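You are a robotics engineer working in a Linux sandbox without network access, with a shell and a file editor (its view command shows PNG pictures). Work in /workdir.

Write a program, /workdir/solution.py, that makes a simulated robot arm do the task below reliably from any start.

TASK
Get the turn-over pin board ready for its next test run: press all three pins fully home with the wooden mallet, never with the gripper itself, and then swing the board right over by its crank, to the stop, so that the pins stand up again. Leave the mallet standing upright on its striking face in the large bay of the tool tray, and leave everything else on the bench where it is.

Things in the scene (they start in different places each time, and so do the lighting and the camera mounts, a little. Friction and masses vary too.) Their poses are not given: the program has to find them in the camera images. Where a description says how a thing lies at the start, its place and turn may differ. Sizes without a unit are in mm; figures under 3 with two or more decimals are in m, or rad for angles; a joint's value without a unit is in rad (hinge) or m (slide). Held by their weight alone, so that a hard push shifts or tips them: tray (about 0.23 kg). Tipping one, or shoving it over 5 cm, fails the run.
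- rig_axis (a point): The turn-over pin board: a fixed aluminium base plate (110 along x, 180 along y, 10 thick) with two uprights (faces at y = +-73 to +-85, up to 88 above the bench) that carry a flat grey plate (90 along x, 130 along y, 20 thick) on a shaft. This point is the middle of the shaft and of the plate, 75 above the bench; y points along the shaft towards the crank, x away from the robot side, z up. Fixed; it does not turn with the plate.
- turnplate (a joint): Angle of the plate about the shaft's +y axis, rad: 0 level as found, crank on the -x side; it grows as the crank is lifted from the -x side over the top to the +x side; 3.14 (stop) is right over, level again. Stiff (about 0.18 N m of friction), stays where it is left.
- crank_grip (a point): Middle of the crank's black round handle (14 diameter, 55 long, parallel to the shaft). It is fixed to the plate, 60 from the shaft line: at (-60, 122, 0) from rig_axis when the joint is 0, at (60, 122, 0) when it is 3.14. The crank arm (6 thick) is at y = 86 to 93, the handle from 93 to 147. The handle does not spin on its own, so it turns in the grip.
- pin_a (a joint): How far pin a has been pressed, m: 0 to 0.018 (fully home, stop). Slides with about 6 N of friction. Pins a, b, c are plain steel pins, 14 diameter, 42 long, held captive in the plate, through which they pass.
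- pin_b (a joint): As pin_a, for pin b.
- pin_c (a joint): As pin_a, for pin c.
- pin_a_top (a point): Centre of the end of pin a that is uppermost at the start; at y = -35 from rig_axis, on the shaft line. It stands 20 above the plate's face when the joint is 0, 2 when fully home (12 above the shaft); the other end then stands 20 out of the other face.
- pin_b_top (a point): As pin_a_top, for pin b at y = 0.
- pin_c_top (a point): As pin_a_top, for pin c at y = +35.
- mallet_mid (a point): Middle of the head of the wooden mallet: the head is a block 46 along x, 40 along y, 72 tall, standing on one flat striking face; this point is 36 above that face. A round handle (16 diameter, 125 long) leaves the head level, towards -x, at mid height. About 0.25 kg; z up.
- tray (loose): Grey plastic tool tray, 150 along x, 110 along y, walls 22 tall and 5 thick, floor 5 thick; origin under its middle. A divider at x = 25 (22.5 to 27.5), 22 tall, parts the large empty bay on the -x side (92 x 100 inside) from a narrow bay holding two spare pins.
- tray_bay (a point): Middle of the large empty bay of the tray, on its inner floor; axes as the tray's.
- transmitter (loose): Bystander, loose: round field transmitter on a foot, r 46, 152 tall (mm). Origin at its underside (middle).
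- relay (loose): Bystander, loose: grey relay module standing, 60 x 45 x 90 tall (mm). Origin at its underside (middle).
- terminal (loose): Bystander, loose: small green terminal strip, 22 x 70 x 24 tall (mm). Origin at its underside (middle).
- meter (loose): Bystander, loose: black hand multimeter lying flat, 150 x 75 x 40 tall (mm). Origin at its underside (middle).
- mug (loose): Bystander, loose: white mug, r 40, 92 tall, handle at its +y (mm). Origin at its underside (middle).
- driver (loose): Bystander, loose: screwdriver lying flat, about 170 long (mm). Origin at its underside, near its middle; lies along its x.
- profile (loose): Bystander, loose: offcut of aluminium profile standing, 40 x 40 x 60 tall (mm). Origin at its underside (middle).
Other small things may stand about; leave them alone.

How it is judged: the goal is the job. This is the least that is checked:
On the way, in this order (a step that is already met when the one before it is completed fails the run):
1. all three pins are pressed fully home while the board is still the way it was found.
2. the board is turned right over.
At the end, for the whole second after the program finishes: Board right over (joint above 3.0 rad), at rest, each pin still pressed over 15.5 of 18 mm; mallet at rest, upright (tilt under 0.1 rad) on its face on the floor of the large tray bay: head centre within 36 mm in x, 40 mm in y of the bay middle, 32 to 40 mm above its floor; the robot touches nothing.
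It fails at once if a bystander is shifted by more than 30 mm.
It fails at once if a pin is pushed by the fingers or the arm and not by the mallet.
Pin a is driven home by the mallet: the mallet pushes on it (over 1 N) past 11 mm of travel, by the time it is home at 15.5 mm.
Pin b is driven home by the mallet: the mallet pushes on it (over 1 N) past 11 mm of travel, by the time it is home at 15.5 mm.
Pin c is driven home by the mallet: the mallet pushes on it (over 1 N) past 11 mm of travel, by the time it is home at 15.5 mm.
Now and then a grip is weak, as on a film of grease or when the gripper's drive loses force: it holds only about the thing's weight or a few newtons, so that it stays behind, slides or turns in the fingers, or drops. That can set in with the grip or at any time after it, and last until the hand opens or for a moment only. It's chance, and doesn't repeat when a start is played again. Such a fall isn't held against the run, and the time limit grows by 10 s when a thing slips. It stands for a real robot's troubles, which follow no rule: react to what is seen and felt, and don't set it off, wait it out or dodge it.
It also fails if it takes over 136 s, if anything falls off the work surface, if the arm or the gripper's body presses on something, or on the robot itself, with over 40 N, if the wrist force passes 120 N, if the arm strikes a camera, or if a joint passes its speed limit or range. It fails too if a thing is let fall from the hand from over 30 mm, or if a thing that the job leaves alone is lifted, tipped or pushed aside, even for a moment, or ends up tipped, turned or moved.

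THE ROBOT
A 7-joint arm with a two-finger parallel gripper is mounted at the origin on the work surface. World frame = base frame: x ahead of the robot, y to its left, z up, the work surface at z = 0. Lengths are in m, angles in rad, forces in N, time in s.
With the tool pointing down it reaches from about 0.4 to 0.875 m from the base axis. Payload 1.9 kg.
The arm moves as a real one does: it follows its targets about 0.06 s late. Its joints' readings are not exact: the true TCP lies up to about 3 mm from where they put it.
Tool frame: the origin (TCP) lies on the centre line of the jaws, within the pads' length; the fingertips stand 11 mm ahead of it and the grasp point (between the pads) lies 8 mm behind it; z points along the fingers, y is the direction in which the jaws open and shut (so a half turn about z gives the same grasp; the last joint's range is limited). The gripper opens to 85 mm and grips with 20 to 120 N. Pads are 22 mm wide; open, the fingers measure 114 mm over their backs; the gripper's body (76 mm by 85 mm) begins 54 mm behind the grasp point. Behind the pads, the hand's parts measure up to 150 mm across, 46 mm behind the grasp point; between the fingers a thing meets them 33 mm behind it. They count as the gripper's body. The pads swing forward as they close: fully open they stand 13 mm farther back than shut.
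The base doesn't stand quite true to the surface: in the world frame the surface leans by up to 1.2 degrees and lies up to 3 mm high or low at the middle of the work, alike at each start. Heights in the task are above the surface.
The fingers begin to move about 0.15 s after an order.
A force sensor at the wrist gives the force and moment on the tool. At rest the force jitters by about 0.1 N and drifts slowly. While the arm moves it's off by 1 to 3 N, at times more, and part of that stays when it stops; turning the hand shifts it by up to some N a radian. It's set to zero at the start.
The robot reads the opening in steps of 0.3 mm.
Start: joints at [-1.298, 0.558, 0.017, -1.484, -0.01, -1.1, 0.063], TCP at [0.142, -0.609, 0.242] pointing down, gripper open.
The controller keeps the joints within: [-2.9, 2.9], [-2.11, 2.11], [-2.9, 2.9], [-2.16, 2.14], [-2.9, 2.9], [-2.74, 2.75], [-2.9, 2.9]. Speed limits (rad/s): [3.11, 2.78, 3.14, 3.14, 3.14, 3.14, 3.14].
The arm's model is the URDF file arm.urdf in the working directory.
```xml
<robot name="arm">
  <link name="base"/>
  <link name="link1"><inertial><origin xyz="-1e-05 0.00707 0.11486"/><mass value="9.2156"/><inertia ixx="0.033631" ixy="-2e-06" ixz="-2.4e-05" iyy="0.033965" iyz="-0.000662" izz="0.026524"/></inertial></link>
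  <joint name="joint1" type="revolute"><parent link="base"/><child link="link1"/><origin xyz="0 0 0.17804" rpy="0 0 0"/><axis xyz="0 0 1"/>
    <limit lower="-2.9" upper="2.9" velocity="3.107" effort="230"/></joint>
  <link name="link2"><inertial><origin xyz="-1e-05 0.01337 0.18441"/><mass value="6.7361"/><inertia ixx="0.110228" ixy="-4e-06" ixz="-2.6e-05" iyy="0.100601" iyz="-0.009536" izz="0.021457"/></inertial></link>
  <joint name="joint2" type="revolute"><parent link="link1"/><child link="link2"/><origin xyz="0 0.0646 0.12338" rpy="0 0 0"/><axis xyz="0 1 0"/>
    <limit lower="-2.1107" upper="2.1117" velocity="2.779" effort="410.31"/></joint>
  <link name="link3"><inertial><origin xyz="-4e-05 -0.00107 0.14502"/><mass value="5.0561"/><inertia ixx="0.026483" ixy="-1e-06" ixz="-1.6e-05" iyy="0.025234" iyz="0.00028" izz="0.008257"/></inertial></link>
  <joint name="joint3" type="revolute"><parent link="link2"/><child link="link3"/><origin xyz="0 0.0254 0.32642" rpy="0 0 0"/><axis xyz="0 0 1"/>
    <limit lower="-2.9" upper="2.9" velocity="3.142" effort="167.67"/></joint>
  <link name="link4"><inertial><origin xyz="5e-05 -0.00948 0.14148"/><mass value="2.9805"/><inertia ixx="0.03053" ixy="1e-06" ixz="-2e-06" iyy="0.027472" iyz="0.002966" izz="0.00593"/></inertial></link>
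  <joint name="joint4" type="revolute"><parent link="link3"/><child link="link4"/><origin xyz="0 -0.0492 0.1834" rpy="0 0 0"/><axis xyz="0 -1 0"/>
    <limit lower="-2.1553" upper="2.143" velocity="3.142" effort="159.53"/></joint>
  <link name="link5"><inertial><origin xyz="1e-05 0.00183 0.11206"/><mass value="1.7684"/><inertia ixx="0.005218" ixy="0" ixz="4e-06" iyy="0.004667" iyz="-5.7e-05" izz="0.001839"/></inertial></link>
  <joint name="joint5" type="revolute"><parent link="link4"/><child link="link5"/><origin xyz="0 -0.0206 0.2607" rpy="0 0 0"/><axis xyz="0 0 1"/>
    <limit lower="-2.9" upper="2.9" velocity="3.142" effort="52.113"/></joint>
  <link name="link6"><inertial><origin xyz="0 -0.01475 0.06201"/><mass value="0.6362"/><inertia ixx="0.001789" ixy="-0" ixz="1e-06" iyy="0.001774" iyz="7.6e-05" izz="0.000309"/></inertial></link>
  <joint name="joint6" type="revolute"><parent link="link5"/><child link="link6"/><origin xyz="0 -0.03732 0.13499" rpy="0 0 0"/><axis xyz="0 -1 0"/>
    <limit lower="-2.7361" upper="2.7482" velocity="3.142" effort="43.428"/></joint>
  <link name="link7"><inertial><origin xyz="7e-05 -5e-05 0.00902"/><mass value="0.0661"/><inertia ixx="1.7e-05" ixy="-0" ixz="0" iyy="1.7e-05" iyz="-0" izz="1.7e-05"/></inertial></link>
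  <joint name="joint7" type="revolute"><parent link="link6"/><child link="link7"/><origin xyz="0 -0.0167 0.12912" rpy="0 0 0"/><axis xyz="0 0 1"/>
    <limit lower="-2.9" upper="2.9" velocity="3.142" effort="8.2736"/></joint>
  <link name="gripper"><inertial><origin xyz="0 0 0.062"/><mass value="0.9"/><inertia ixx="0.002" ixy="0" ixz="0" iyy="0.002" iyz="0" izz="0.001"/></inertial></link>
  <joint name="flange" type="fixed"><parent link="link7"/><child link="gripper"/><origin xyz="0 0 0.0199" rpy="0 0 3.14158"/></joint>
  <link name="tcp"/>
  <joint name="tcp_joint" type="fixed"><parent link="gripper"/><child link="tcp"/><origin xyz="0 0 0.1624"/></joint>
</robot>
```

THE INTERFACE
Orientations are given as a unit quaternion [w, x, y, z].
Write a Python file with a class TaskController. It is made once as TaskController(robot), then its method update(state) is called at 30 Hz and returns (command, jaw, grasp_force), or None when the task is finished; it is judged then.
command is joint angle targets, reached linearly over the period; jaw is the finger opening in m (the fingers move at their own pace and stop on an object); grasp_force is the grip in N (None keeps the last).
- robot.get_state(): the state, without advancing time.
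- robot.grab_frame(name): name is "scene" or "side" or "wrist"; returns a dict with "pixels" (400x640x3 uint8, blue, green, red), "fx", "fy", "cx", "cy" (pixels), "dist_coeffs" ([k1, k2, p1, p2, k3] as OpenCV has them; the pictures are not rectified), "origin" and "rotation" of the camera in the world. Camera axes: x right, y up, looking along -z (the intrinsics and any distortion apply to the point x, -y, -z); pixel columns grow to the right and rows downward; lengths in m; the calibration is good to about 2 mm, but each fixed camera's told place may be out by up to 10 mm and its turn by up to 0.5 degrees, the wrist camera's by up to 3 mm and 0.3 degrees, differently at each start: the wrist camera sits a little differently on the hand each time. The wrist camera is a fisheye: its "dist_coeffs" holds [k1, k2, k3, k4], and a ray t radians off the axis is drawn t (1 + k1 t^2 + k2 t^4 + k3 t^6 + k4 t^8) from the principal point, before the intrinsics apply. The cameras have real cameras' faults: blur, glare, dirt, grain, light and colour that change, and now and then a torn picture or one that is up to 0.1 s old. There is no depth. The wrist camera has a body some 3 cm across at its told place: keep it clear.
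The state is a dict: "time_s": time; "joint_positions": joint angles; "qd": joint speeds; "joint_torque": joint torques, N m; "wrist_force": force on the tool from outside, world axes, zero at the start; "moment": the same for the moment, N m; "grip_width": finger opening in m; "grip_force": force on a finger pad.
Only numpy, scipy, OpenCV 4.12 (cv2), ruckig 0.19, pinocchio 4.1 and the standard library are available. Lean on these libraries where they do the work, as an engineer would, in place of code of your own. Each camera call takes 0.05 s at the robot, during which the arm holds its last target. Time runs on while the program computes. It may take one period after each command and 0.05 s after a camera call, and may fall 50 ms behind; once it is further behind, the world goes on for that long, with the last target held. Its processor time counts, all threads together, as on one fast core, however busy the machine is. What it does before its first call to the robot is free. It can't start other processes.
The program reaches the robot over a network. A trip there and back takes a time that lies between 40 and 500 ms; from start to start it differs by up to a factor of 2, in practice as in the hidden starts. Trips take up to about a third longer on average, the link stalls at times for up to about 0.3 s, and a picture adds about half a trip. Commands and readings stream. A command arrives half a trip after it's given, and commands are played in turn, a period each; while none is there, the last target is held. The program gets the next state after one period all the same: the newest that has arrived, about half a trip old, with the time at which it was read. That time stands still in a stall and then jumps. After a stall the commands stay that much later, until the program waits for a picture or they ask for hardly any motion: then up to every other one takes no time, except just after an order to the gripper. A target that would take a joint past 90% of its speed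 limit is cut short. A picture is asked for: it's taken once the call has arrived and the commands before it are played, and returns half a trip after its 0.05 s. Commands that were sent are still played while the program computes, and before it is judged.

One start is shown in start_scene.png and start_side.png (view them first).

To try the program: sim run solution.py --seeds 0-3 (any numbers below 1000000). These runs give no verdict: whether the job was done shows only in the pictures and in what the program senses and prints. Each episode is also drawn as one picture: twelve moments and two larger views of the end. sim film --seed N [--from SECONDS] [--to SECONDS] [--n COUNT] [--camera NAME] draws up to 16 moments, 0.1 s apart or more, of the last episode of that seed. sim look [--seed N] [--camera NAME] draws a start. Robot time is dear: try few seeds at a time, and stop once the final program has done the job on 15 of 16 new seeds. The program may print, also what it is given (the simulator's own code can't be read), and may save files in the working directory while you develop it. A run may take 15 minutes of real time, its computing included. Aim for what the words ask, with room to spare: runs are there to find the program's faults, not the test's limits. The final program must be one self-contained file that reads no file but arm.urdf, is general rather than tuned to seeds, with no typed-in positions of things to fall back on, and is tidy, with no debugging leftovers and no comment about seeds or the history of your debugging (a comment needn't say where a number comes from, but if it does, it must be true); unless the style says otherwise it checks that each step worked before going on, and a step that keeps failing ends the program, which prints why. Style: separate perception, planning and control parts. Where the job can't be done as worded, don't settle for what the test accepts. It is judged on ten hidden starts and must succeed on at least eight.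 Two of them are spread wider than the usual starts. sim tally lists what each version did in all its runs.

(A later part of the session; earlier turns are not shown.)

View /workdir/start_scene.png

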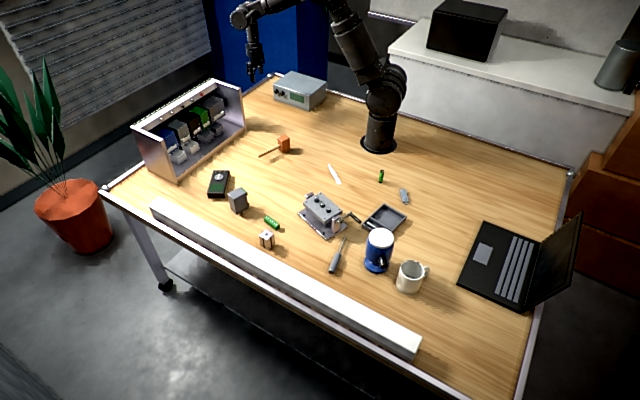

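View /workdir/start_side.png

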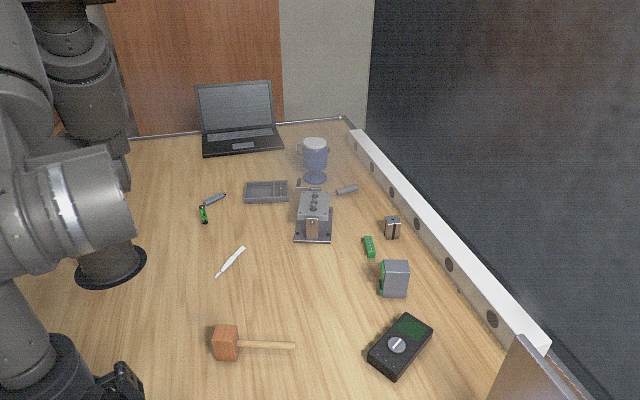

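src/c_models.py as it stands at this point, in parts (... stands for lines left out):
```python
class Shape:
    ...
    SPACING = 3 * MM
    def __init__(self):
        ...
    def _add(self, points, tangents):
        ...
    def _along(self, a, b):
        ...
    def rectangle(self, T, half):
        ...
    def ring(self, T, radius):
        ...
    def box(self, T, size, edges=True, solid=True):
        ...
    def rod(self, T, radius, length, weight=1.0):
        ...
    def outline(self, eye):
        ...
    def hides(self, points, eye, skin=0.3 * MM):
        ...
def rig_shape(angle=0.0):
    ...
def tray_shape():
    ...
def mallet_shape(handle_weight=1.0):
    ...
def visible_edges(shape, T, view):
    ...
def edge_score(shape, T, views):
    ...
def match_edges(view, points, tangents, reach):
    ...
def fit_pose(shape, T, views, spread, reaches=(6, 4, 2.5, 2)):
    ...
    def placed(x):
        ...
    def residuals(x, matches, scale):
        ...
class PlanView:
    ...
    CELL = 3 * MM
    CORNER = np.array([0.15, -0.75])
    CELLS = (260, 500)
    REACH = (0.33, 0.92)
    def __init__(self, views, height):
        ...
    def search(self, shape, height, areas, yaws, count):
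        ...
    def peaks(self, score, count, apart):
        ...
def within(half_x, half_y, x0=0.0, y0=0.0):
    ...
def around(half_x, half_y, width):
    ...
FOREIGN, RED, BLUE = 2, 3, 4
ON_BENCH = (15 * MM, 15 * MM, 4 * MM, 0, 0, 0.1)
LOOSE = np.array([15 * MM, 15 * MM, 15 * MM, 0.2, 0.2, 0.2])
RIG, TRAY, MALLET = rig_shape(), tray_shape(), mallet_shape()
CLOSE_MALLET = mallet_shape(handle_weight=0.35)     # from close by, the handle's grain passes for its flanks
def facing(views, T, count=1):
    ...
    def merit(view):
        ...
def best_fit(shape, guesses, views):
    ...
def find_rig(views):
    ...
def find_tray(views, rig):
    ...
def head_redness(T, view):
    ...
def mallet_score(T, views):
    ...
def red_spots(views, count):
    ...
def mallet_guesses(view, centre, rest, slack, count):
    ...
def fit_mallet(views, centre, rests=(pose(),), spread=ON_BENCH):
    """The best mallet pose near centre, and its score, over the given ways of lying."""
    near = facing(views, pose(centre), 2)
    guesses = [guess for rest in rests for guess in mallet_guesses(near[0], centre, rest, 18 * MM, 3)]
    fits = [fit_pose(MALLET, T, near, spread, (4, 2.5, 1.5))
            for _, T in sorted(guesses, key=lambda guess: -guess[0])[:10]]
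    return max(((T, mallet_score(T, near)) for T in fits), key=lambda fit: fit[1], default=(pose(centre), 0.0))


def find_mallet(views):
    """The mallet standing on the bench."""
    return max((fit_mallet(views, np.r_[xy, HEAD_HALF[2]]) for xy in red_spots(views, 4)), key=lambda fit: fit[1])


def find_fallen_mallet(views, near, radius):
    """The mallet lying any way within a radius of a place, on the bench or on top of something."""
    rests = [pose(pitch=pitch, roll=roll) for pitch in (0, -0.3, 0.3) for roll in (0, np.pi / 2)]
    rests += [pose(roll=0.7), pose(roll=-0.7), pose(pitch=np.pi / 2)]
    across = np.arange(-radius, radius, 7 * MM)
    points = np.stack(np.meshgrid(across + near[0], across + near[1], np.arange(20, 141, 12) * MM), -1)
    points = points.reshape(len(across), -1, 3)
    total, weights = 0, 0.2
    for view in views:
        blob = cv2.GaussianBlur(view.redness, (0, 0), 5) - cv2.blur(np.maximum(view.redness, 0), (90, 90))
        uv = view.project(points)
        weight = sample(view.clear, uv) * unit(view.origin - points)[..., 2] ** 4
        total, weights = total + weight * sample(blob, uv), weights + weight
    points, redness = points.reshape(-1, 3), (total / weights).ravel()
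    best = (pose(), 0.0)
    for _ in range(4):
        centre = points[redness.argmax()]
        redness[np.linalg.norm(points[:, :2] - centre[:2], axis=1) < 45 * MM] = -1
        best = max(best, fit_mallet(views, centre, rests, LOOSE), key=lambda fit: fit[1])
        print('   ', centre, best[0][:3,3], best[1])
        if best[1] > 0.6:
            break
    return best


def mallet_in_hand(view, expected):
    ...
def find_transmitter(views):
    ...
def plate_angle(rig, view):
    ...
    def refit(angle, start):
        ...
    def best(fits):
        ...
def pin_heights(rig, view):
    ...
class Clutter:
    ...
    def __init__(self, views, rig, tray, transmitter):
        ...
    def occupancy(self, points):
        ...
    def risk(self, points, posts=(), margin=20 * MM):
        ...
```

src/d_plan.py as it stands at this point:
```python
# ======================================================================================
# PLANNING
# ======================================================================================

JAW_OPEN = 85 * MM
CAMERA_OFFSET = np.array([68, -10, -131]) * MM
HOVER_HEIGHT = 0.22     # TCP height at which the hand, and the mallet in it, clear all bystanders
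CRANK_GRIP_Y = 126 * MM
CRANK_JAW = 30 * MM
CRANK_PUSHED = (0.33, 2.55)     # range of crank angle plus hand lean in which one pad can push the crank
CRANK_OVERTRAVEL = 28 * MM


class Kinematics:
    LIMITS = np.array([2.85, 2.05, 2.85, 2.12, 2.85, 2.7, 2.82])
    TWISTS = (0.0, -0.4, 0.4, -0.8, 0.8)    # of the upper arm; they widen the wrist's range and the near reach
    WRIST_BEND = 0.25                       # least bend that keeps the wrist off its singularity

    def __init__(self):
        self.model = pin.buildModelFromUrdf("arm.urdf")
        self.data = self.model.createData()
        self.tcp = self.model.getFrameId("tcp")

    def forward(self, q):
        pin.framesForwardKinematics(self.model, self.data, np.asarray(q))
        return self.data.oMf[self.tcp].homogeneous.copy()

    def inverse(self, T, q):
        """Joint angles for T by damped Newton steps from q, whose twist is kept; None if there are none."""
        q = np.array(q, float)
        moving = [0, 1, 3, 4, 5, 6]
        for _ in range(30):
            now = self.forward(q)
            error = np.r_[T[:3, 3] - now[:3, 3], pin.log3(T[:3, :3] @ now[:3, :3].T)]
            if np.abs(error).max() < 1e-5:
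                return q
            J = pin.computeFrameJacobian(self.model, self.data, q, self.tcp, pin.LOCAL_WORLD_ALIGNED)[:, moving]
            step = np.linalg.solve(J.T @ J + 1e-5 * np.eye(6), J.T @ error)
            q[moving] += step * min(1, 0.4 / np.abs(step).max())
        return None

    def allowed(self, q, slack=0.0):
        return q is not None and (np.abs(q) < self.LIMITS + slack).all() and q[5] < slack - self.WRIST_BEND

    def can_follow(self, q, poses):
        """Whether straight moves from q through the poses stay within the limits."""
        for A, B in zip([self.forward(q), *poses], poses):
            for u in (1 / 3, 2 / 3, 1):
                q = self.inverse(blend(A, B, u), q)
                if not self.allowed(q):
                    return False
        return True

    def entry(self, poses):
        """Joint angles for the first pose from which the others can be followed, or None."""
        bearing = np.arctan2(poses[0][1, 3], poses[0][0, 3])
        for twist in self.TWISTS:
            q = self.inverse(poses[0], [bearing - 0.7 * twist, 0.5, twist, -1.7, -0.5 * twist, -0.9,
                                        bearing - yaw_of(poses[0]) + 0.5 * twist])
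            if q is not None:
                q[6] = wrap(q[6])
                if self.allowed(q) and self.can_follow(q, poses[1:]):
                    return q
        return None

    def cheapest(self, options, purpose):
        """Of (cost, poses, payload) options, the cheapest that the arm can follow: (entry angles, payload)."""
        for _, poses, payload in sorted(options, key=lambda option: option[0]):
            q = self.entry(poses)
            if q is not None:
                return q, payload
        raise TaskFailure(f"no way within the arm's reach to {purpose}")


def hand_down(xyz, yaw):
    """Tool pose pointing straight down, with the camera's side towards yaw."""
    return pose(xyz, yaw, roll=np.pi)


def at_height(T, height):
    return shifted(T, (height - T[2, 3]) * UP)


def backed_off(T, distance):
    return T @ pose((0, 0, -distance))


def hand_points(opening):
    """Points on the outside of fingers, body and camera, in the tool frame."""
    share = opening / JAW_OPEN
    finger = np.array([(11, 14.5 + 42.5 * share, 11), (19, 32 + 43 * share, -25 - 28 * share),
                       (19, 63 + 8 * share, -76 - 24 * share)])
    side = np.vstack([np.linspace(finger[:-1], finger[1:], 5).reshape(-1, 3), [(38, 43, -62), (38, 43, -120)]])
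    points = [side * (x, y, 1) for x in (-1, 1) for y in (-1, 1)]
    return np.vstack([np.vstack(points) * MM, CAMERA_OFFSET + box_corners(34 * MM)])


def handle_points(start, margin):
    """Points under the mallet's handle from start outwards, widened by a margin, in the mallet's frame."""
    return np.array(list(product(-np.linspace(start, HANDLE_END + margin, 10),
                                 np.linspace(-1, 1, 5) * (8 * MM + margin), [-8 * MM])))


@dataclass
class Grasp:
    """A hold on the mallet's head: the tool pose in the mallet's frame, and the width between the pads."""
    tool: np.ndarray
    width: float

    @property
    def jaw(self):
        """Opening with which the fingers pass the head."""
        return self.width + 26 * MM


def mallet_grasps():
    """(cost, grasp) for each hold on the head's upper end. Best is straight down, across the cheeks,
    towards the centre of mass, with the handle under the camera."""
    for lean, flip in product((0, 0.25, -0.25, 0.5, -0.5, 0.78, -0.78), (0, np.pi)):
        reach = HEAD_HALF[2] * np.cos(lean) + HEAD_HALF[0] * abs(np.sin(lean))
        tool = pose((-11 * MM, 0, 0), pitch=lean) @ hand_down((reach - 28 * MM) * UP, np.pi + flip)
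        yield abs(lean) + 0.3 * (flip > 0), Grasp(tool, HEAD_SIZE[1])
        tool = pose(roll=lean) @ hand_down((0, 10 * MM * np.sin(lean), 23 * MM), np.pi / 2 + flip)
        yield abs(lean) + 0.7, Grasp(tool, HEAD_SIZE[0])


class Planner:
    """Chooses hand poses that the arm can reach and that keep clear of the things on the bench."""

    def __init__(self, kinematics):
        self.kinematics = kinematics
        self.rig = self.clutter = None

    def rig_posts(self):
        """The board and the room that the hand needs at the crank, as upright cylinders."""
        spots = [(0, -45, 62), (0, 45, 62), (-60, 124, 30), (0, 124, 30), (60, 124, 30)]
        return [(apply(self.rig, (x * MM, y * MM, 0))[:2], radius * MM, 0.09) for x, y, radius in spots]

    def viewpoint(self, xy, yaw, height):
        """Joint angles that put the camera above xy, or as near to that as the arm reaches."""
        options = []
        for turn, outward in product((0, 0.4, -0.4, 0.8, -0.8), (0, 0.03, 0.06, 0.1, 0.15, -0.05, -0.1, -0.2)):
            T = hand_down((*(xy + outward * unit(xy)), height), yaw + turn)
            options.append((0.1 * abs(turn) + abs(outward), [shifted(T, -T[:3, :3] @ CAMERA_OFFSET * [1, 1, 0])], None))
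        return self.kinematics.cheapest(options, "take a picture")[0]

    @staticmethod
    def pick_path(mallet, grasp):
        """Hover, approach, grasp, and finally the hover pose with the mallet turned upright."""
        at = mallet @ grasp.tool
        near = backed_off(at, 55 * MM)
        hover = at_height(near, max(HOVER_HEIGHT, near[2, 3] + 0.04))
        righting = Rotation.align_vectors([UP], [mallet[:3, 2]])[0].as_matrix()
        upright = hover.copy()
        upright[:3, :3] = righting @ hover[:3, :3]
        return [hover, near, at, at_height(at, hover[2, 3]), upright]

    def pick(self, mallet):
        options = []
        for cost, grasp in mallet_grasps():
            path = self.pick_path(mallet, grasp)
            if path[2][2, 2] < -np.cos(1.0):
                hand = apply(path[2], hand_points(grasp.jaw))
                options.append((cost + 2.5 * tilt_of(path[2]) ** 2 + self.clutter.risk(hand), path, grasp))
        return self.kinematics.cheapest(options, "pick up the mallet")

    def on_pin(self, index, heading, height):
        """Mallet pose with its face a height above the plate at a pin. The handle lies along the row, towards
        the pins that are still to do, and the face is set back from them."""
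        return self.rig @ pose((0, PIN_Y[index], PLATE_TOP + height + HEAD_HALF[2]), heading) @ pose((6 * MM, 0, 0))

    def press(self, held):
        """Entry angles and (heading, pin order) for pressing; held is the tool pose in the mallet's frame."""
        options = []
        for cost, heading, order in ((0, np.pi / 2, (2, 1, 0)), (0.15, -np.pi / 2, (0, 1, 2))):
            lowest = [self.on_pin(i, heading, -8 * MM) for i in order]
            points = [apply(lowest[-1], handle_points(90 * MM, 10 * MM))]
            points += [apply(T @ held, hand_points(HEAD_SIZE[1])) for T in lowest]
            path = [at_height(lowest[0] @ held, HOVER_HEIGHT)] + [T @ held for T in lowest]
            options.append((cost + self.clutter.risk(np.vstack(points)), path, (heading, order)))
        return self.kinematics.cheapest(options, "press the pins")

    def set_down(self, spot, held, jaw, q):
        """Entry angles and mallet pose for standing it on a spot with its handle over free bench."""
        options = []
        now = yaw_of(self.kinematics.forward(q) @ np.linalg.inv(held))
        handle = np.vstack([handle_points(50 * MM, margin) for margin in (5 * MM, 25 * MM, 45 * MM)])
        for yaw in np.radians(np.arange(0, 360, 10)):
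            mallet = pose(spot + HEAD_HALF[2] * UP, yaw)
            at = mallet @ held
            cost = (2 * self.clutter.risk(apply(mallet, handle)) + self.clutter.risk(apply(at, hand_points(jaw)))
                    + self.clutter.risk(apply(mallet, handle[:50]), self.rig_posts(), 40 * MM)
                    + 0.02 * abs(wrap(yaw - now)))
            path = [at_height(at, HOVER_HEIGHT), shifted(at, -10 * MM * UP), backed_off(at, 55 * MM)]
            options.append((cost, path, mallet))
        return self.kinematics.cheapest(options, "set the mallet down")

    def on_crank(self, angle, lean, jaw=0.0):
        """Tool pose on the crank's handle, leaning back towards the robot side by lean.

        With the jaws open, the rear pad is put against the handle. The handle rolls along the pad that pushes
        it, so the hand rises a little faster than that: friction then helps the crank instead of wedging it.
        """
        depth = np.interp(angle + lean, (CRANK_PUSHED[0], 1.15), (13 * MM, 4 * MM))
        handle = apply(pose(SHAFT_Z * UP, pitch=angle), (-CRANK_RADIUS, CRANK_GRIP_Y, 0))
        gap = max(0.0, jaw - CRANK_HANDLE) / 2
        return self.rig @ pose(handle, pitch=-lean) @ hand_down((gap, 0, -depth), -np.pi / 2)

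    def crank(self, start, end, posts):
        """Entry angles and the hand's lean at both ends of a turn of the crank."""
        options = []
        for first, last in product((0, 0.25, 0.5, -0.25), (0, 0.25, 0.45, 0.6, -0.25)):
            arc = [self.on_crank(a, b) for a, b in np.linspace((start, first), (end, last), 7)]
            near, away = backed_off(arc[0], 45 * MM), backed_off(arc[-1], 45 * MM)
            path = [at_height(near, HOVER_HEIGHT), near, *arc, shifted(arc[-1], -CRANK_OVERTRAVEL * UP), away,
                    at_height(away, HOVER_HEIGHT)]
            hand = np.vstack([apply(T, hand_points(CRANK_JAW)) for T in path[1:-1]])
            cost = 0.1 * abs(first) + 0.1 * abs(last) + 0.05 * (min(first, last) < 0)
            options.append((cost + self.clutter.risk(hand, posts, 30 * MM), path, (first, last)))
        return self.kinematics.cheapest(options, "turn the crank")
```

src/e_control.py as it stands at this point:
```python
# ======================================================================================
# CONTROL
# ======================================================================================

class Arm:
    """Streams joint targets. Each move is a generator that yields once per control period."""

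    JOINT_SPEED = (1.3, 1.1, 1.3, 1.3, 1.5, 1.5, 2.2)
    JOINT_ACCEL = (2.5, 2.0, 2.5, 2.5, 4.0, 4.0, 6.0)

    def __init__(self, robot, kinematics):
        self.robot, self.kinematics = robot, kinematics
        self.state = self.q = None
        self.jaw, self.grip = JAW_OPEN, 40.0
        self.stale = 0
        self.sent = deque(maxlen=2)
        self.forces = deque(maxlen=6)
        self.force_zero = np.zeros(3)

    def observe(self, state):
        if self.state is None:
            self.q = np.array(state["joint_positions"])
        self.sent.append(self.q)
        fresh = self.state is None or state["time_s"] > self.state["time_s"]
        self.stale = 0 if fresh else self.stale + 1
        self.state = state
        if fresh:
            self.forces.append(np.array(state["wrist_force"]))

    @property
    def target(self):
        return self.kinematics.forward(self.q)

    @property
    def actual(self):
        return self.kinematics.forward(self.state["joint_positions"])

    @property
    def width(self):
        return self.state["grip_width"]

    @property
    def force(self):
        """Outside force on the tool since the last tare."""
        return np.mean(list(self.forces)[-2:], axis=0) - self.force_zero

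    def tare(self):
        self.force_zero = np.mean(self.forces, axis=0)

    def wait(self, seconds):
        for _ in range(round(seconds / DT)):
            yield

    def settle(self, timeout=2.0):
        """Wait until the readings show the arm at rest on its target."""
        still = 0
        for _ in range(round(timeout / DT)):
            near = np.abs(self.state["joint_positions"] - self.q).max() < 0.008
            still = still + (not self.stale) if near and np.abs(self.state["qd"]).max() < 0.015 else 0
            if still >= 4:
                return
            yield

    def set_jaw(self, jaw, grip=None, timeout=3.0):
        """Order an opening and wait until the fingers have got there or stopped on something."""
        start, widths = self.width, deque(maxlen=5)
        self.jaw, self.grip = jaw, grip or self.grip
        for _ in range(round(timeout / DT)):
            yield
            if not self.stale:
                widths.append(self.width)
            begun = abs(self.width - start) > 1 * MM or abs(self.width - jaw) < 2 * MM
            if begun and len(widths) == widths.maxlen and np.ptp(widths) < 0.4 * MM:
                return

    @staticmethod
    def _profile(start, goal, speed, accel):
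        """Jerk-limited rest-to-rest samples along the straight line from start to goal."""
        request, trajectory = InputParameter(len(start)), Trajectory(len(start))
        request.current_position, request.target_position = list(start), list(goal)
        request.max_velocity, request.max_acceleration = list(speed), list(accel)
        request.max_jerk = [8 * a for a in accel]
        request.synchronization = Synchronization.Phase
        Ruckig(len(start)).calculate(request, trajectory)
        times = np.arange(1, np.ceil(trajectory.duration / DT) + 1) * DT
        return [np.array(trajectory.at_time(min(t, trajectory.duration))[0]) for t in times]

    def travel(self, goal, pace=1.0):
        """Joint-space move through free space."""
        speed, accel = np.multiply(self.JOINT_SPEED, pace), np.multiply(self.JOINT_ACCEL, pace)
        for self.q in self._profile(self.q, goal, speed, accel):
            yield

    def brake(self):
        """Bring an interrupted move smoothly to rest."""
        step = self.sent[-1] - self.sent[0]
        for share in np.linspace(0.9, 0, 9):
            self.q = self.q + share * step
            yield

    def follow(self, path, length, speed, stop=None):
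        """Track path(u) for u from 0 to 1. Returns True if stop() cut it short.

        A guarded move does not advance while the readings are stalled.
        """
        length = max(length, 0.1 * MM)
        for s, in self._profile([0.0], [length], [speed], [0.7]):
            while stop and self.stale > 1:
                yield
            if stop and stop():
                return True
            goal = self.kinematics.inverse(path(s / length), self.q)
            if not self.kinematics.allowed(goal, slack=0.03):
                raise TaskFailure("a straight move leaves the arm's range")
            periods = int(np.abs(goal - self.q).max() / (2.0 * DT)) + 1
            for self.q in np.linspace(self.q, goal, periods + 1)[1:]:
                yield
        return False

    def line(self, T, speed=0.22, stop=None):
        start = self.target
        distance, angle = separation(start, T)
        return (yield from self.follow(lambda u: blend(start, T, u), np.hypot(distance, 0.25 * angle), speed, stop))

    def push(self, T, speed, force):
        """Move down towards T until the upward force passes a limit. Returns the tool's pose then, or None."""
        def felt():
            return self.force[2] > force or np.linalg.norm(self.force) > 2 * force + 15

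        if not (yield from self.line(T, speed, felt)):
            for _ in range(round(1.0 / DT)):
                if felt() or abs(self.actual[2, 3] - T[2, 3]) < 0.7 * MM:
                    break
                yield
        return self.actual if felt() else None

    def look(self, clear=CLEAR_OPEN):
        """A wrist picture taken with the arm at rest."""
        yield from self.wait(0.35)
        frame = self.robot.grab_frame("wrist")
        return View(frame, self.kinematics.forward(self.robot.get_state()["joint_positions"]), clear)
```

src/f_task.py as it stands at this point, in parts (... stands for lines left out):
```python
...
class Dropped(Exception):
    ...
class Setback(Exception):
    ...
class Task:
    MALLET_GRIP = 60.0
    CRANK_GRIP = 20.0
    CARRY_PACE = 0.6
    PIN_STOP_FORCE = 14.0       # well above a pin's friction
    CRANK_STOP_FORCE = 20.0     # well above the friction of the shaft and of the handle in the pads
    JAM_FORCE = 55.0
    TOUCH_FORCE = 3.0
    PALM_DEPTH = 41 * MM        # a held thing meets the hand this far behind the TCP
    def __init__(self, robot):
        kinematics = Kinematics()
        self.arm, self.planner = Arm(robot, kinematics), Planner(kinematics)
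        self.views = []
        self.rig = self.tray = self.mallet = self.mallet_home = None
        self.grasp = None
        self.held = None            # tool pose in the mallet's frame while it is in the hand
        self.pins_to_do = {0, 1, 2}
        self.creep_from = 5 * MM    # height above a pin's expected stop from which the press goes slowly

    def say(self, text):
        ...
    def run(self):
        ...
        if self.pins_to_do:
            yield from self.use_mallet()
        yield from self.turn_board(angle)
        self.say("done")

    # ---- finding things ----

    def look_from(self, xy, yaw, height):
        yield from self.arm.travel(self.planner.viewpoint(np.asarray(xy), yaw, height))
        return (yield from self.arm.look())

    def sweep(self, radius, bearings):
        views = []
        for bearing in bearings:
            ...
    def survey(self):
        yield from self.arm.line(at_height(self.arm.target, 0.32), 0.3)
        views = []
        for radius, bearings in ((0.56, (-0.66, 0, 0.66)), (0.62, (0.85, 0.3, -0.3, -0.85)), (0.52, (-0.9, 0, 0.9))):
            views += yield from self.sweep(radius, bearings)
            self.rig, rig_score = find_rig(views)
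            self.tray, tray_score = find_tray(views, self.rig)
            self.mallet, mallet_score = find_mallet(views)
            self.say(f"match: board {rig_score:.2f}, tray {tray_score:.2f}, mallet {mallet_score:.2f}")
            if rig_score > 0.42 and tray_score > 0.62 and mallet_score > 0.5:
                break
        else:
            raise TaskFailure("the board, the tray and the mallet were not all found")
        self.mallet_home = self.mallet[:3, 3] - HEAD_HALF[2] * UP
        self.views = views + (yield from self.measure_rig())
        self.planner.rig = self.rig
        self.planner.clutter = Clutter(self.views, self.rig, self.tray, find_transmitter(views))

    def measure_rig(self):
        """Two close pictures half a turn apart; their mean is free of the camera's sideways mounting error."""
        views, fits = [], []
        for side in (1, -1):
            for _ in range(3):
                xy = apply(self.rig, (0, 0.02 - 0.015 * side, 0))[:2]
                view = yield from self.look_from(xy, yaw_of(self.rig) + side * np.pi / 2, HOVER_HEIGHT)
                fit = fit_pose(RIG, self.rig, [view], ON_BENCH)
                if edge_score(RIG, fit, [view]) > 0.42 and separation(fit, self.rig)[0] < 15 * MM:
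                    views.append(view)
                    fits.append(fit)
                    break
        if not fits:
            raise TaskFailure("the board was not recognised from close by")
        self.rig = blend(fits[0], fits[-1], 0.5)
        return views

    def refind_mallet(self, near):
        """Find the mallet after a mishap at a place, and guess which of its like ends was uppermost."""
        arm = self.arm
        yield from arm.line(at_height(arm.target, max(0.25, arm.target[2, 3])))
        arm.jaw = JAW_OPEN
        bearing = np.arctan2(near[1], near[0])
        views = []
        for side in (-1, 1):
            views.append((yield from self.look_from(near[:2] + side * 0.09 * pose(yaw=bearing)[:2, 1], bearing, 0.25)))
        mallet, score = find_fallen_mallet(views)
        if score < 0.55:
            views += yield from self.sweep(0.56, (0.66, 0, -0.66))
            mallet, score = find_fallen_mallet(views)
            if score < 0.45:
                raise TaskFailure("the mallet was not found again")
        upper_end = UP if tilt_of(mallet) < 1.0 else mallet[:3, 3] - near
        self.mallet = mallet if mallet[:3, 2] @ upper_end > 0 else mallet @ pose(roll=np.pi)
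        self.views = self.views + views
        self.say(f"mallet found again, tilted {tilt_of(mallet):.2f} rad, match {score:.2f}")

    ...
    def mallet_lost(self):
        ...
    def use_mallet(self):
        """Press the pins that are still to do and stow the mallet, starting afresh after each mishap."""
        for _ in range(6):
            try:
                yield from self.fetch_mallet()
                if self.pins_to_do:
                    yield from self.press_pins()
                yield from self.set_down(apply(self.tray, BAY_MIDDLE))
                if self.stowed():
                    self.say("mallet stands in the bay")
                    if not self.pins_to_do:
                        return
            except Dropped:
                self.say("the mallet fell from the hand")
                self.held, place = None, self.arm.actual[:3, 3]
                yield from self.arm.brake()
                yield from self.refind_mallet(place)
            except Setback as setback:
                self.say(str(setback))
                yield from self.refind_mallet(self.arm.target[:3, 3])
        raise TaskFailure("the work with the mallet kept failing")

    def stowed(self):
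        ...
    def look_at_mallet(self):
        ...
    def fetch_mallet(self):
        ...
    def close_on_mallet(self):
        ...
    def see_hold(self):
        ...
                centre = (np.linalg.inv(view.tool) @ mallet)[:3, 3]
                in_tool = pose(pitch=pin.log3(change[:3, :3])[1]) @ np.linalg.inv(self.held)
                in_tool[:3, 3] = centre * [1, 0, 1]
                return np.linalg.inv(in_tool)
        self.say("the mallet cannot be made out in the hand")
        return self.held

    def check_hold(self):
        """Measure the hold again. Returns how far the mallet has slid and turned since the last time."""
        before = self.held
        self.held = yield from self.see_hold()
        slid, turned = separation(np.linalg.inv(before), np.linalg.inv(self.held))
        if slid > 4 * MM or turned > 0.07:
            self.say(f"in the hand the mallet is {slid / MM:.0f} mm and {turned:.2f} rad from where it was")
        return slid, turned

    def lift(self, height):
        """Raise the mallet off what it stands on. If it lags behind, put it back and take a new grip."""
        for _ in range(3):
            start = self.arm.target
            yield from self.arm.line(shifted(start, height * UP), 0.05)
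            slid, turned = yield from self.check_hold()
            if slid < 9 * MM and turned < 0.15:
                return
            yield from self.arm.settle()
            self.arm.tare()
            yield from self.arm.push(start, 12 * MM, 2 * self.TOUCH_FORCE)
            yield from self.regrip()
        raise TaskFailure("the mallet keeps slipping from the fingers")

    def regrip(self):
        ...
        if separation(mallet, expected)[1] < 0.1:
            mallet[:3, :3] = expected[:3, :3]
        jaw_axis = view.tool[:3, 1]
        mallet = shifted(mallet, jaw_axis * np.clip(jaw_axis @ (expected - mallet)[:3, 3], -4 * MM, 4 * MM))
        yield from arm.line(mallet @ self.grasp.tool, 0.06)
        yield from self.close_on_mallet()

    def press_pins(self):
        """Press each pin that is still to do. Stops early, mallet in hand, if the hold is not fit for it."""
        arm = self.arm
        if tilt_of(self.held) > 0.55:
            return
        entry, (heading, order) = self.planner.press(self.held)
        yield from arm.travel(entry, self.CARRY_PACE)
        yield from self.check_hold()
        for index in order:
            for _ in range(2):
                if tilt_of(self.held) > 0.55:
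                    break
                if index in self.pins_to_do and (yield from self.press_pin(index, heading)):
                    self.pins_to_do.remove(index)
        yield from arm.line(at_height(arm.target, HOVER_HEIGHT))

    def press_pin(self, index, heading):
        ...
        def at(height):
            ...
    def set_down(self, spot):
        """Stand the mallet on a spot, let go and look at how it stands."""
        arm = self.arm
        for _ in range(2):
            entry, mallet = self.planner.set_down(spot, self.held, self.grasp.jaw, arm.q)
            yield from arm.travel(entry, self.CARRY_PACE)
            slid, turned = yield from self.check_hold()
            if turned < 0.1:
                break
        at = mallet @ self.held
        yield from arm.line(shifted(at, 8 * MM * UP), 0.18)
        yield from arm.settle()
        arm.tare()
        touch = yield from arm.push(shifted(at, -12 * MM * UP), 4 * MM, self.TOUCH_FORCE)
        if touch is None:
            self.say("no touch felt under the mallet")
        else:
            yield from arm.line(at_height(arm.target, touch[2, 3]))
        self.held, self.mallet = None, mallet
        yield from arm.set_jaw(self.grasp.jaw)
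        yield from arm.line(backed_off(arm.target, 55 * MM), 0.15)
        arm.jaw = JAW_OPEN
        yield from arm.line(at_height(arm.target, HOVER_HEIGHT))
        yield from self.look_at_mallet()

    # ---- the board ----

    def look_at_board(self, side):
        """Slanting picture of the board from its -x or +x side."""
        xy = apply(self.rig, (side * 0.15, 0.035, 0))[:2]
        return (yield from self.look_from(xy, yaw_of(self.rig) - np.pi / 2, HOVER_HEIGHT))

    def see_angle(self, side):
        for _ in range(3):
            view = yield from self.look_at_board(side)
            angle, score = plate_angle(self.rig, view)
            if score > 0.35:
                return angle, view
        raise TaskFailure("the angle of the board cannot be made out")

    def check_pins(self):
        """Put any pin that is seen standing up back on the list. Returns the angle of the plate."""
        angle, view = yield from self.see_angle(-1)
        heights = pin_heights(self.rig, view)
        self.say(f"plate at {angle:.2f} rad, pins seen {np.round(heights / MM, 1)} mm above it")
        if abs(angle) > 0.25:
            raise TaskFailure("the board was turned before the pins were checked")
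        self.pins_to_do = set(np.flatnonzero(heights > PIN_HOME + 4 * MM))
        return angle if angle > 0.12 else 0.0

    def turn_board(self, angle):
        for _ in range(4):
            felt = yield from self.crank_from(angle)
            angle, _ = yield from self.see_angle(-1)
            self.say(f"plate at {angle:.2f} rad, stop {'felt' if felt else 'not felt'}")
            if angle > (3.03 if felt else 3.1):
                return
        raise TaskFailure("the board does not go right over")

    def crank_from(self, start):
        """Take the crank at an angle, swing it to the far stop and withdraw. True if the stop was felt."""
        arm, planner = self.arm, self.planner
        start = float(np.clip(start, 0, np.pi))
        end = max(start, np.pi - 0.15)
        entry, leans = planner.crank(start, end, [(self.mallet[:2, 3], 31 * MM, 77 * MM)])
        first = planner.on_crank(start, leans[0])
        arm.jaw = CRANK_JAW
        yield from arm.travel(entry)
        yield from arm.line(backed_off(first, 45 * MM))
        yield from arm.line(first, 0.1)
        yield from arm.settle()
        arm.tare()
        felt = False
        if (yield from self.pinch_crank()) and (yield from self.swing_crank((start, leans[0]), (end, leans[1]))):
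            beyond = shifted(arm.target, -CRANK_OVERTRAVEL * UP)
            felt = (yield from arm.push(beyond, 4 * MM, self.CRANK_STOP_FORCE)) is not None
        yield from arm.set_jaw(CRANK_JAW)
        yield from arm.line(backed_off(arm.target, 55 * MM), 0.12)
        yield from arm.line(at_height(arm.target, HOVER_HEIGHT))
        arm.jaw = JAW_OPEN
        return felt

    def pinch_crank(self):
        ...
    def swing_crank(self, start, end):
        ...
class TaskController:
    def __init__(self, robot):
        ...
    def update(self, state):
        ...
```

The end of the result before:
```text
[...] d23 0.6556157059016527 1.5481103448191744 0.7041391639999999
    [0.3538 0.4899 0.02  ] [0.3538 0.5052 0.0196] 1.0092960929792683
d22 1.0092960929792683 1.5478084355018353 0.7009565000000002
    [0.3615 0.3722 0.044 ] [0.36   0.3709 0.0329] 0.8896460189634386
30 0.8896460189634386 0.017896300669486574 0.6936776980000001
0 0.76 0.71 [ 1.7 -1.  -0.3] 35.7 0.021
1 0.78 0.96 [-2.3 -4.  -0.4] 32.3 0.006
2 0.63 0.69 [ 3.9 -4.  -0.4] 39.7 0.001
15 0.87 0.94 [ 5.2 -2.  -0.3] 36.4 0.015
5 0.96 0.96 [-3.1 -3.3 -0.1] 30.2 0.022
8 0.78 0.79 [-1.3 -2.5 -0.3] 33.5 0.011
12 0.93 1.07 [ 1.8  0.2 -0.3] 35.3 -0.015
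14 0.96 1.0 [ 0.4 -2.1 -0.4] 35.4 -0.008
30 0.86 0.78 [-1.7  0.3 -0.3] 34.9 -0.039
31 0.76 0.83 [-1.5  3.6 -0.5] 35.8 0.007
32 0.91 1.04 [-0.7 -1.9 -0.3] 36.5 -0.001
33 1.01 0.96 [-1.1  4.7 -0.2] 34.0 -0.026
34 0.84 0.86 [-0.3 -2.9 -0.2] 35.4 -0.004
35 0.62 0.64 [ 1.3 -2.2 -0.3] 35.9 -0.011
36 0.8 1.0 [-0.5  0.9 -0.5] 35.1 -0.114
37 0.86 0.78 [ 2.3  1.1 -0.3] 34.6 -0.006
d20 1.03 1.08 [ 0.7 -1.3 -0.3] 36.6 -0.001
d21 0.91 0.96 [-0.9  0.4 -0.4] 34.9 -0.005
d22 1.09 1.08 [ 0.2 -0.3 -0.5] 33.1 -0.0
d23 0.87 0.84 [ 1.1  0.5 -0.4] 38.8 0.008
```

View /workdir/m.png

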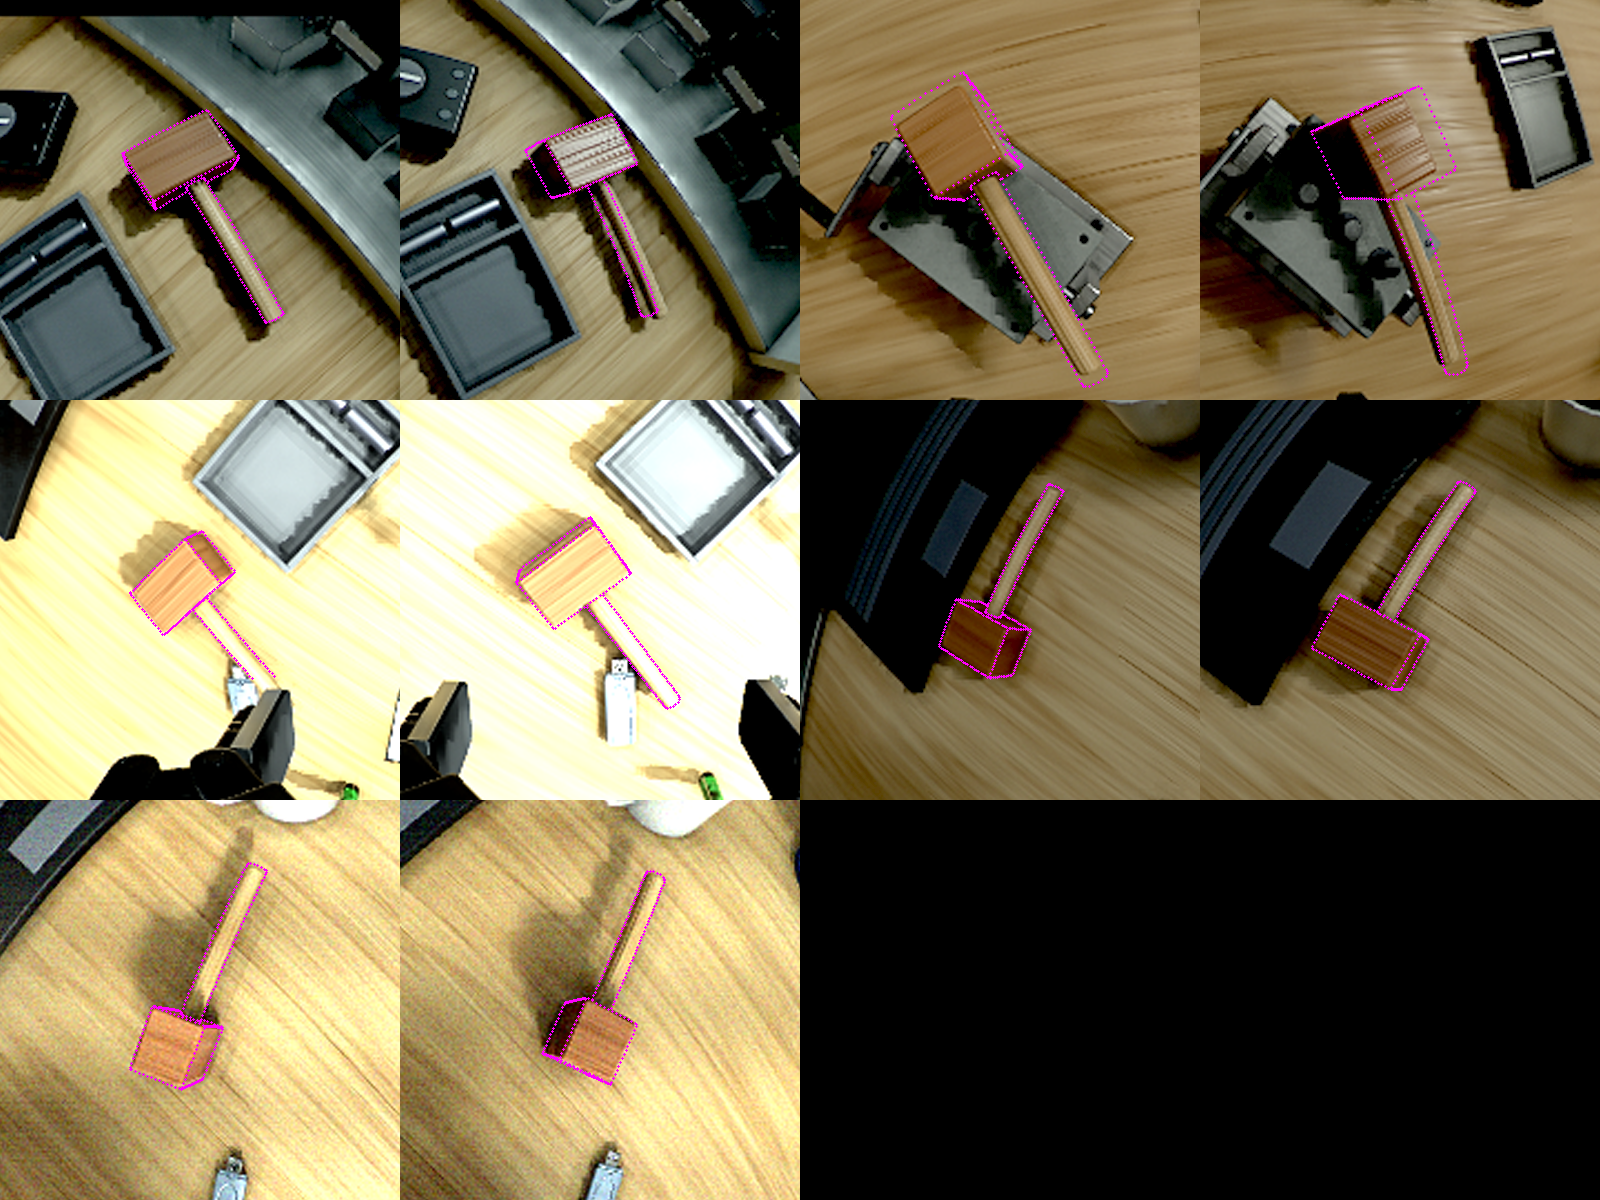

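```bash
cd /workdir; python3 - <<'E'
s=open('src/c_models.py').read()
s=s.replace("        print('   ', centre, best[0][:3,3], best[1])\n","").replace("        if best[1] > 0.6:","        if best[1] > 0.65:")
a=s.index("    guesses = [guess for rest in rests"); b=s.index("def find_mallet")
s=s[:a]+'''
    def best(starts):
        fits = [fit_pose(MALLET, T, near, spread, (4, 2.5, 1.5)) for T in starts]
        return max(((T, mallet_score(T, near)) for T in fits), key=lambda fit: fit[1])

    guesses = [guess for rest in rests for guess in mallet_guesses(near[0], centre, rest, 18 * MM, 3)]
    if not guesses:
        return pose(centre), 0.0
    T, _ = best(T for _, T in sorted(guesses, key=lambda guess: -guess[0])[:10])
    turned = [pose(T[:3, 3], yaw) @ pose(-T[:3, 3]) @ T for yaw in (0, -0.05, 0.05)]
    return best(turned + [shifted(T, dz * UP) for dz in (-spread[2], spread[2]) if len(rests) > 1])


'''+s[b:]
open('src/c_models.py','w').write(s)

s=open('src/d_plan.py').read()
a=s.index("    def viewpoint"); b=s.index("    @staticmethod\n    def pick_path")
s=s[:a]+'''    def viewpoint(self, spots, yaw, height):
        """Joint angles that put the camera above the first of the spots in reach, or else near one of them."""
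        options = []
        for (rank, xy), turn, outward in product(enumerate(spots), (0, 0.4, -0.4, 0.8, -0.8),
                                                 (0, 0.03, 0.06, 0.1, 0.15, 0.25, -0.05, -0.1, -0.2)):
            T = hand_down((*(xy + outward * unit(xy)), height), yaw + turn)
            T = shifted(T, -T[:3, :3] @ CAMERA_OFFSET * [1, 1, 0])
            options.append((0.035 * rank + 0.1 * abs(turn) + abs(outward), [T], None))
        return self.kinematics.cheapest(options, "take a picture")[0]

'''+s[b:]
s=s.replace("CRANK_OVERTRAVEL = 28 * MM","CRANK_OVERTRAVEL = 19 * MM      # how far below the stop the hand may go; the handle lags in the pads")
s=s.replace("shifted(arc[-1], -CRANK_OVERTRAVEL * UP), away,","self.beyond_stop(last), away,")
s=s.replace("    def crank(self,","    def beyond_stop(self, lean):\n        return shifted(self.on_crank(np.pi, lean), -CRANK_OVERTRAVEL * UP)\n\n    def crank(self,")
open('src/d_plan.py','w').write(s)

s=open('src/e_control.py').read()
s=s.replace("        self.force_zero = np.zeros(3)\n","        self.force_zero = np.zeros(3)\n        self.camera_error = np.zeros(3)     # told minus true place of the wrist camera, in tool axes\n")
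s=s.replace('''        return View(frame, self.kinematics.forward(self.robot.get_state()["joint_positions"]), clear)''','''        tool = self.kinematics.forward(self.robot.get_state()["joint_positions"])
        return View({**frame, "origin": frame["origin"] - tool[:3, :3] @ self.camera_error}, tool, clear)''')
open('src/e_control.py','w').write(s)

s=open('src/f_task.py').read()
s=s.replace("self.mallet = self.mallet_home = None","self.mallet = None").replace("        self.mallet_home = self.mallet[:3, 3] - HEAD_HALF[2] * UP\n","").replace("        self.views = []\n","")
s=s.replace("        self.views = views + (yield from self.measure_rig())\n","        close_views = yield from self.measure_rig()\n").replace("Clutter(self.views,","Clutter(views + close_views,").replace("        self.views = self.views + views\n","")
s=s.replace('''    def look_from(self, xy, yaw, height):
        yield from self.arm.travel(self.planner.viewpoint(np.asarray(xy), yaw, height))''','''    def look_from(self, spots, yaw, height):
        yield from self.arm.travel(self.planner.viewpoint(np.atleast_2d(spots), yaw, height))''')
s=s.replace('''        self.rig = blend(fits[0], fits[-1], 0.5)
''','''        self.rig = blend(fits[0], fits[-1], 0.5)
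        turn = (views[0].tool - views[-1].tool)[:2, :2]
        if np.linalg.norm(turn) > 2:
            error = np.linalg.solve(turn, (fits[0] - fits[-1])[:2, 3])
            self.arm.camera_error[:2] = np.clip(error, -5 * MM, 5 * MM)
''').replace('"""Two close pictures half a turn apart; their mean is free of the camera\'s sideways mounting error."""','"""Two close pictures half a turn apart, which also show the camera\'s sideways mounting error."""')
s=s.replace("find_fallen_mallet(views)\n        if score < 0.55","find_fallen_mallet(views, near, 0.3)\n        if score < 0.55").replace("find_fallen_mallet(views)\n","find_fallen_mallet(views, near, 0.6)\n")
a=s.index("    def look_at_board"); b=s.index("    def check_pins")
s=s[:a]+'''    def see_angle(self):
        """Angle of the plate, and the slanting picture that shows it."""
        spots = apply(self.rig, [(-0.15, 0.035, 0), (0.15, 0.035, 0)])[:, :2]
        for order in (1, 1, -1):
            view = yield from self.look_from(spots[::order], yaw_of(self.rig) - np.pi / 2, HOVER_HEIGHT)
            angle, score = plate_angle(self.rig, view)
            if score > 0.35:
                return angle, view
        raise TaskFailure("the angle of the board cannot be made out")

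'''+s[b:]
s=s.replace("self.see_angle(-1)","self.see_angle()")
s=s.replace('''            beyond = shifted(arm.target, -CRANK_OVERTRAVEL * UP)
            felt = (yield from arm.push(beyond, 4 * MM,''','''            felt = (yield from arm.push(planner.beyond_stop(leans[1]), 4 * MM,''')
# hold checks
a=s.index("    def check_hold"); b=s.index("    def press_pins")
s=s[:a]+'''    def check_hold(self, allowed=7 * MM):
        """Measure the hold again. True if the mallet has neither turned nor slid by more than allowed."""
        seen = yield from self.see_hold()
        slid, turned = separation(np.linalg.inv(self.held), np.linalg.inv(seen))
        if slid < allowed and turned < 0.1:
            self.held = blend(self.held, seen, 0.6)
            return True
        self.say(f"the mallet has slid {slid / MM:.0f} mm and turned {turned:.2f} rad in the hand")
        self.held = seen
        return False

    def lift(self, height):
        """Raise the mallet off what it stands on. If it lags behind, put it back and take a new grip."""
        for _ in range(3):
            start = self.arm.target
            yield from self.arm.line(shifted(start, height * UP), 0.05)
            if (yield from self.check_hold(allowed=9 * MM)):
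                return
            yield from self.arm.settle()
            self.arm.tare()
            yield from self.arm.push(start, 12 * MM, 2 * self.TOUCH_FORCE)
            yield from self.regrip()
        raise TaskFailure("the mallet keeps slipping from the fingers")

    def regrip(self):
        """Open the hand round the supported mallet and close it again in the proper place."""
        arm = self.arm
        self.say("taking a new grip")
        expected, self.held = arm.target @ np.linalg.inv(self.held), None
        yield from arm.set_jaw(self.grasp.width + 14 * MM)
        view = yield from arm.look(CLEAR_HOLDING)
        mallet, score = mallet_in_hand(view, expected)
        distance, angle = separation(mallet @ self.grasp.tool, arm.target)
        if score < 0.35 or distance > 30 * MM or angle > 0.35:
            raise Setback("the mallet did not stay in place between the fingers")
        yield from arm.line(mallet @ self.grasp.tool, 0.06)
        yield from self.close_on_mallet()

'''+s[b:]
s=s.replace('''            slid, turned = yield from self.check_hold()
            if turned < 0.1:
                break
''','''            if (yield from self.check_hold()):
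                break
''')
s=s.replace('''                yield from self.fetch_mallet()
                if self.pins_to_do:''','''                support = self.mallet[:3, 3] - HEAD_HALF[2] * UP
                stood_firm = tilt_of(self.mallet) < 0.1 and support[2] < 12 * MM
                yield from self.fetch_mallet()
                if stood_firm and not (yield from self.check_hold()):
                    yield from self.set_down(support)
                    continue
                if self.pins_to_do:''')
s=s.replace("        yield from arm.line(at_height(arm.target, max(0.25, arm.target[2, 3])))\n","        yield from arm.line(backed_off(arm.target, 40 * MM), 0.1)\n        yield from arm.line(at_height(arm.target, max(0.25, arm.target[2, 3])))\n")
s=s.replace('''        self.say(f"mallet found again''','''        if tilt_of(self.mallet) < 0.08:
            self.mallet = pose(self.mallet[:3, 3], yaw_of(self.mallet))
        self.say(f"mallet found again''')
open('src/f_task.py','w').write(s)
E
cat > t11.py <<'E'
exec(open('an.py').read())
fr,_=load('d20'); vs=[View(f) for f in fr[-2:]]
for uv in (((514,183),(570,188)),((417,156),(484,161)),((559,101),(588,133))):
    print(least_squares(lambda p:np.concatenate([v.project(p)-u for v,u in zip(vs,uv)]),[.4,-.6,.1]).x)
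class Free:
    def risk(s,p,*a): return 5*(p[:,2].min()<.004)
P=Planner(K); P.clutter=Free(); rng=np.random.default_rng(0); G=next(mallet_grasps())[1]
from collections import Counter; C=Counter()
def attempt(name,f,info):
    t=time.process_time()
    try: r=f(); C[name,'ok']+=1
    except TaskFailure: C[name,'fail']+=1; print(name,np.round(info,2)); r=None
    C[name,'tmax']=round(max(C[name,'tmax'],time.process_time()-t),2); return r
for i in range(150):
    x,y,a=rng.uniform(.42,.72),rng.uniform(-.22,.22),rng.uniform(-1.1,1.1); P.rig=pose((x,y,0),a)
    attempt('press',lambda:P.press(G.tool),(x,y,a))
    attempt('crank',lambda:P.crank(0,np.pi-.15,[]),(x,y,a,np.hypot(*apply(P.rig,(-.06,.126,0))[:2])))
    attempt('view',lambda:P.viewpoint(apply(P.rig,[(-.15,.035,0),(.15,.035,0)])[:,:2],a-np.pi/2,.22),(x,y,a))
    r,b,w=rng.uniform(.38,.8),rng.uniform(-1,1),rng.uniform(-3.14,3.14); xy=(r*np.cos(b),r*np.sin(b))
    o=attempt('pick',lambda:P.pick(pose((*xy,.036),w)),(r,b,w))
    if o and not np.allclose(o[1].tool,G.tool): print('alt grasp',np.round((r,wrap(w-b),tilt_of(o[1].tool),o[1].width),3))
    attempt('down',lambda:P.set_down(np.r_[xy,.005],G.tool,G.jaw,K.entry([hand_down((.55,0,.2),-1.5)])),(r,b))
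    attempt('side',lambda:P.pick(pose((*xy,.02),w,roll=np.pi/2)),(r,wrap(w-b)))
print(sorted(C.items()))
E
OMP_NUM_THREADS=1 python3 t11.py
```

```text
[ 0.2602 -0.6085  0.2469]
[ 0.2627 -0.6109  0.0124]
[ 0.2683 -0.7553  0.2528]
side [0.39 1.97]
side [0.77 2.53]
alt grasp [ 0.454 -0.466  0.     0.04 ]
side [0.43 0.58]
side [0.79 0.57]
side [ 0.53 -1.26]
side [0.75 1.32]
side [0.62 1.48]
side [0.77 2.21]
side [0.74 1.91]
side [0.73 2.24]
side [0.65 1.72]
alt grasp [ 0.405 -0.203  0.     0.04 ]
side [ 0.8  -1.62]
side [0.78 0.71]
side [ 0.46 -2.26]
side [0.41 1.53]
side [ 0.65 -2.11]
side [ 0.52 -2.32]
side [0.79 1.58]
side [0.67 2.09]
alt grasp [ 0.411 -0.401  0.     0.04 ]
side [0.77 1.67]
side [0.68 1.91]
side [ 0.43 -1.83]
side [0.41 0.97]
side [0.44 1.05]
side [ 0.76 -1.32]
side [ 0.49 -2.17]
alt grasp [ 0.425 -0.566  0.     0.04 ]
side [0.8  2.55]
side [ 0.6  -1.26]
side [ 0.58 -1.68]
side [0.75 2.66]
side [ 0.63 -1.78]
side [ 0.41 -2.04]
side [ 0.55 -0.99]
side [0.53 0.83]
side [0.79 2.1 ]
side [0.46 0.88]
side [ 0.49 -2.16]
side [ 0.76 -1.54]
crank [ 0.45 -0.08  0.94  0.31]
side [ 0.51 -2.25]
alt grasp [ 0.457 -0.606  0.     0.04 ]
side [ 0.54 -2.11]
side [0.53 0.75]
side [0.46 1.97]
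alt grasp [ 0.384 -0.209  0.     0.04 ]
side [ 0.56 -1.18]
side [ 0.39 -2.09]
side [ 0.56 -1.51]
side [ 0.62 -2.18]
side [ 0.43 -2.21]
side [0.74 2.28]
side [ 0.73 -1.81]
side [0.63 1.77]
side [ 0.39 -1.35]
side [ 0.51 -1.8 ]
side [0.64 1.79]
side [0.52 0.82]
alt grasp [ 0.387 -0.783  0.     0.04 ]
side [ 0.39 -0.78]
side [ 0.47 -1.61]
side [0.73 2.03]
side [ 0.38 -1.51]
side [ 0.64 -1.96]
side [0.68 1.99]
alt grasp [ 0.39  -0.874  0.     0.04 ]
side [ 0.39 -0.87]
side [0.54 0.89]
side [ 0.42 -1.21]
[(('crank', 'fail'), 1), (('crank', 'ok'), 149), (('crank', 'tmax'), 0.04), (('down', 'ok'), 150), (('down', 'tmax'), 0.01), (('pick', 'ok'), 150), (('pick', 'tmax'), 0.01), (('press', 'ok'), 150), (('press', 'tmax'), 0.0), (('side', 'fail'), 63), (('side', 'ok'), 87), (('side', 'tmax'), 0.02), (('view', 'ok'), 150), (('view', 'tmax'), 0.0)]
```

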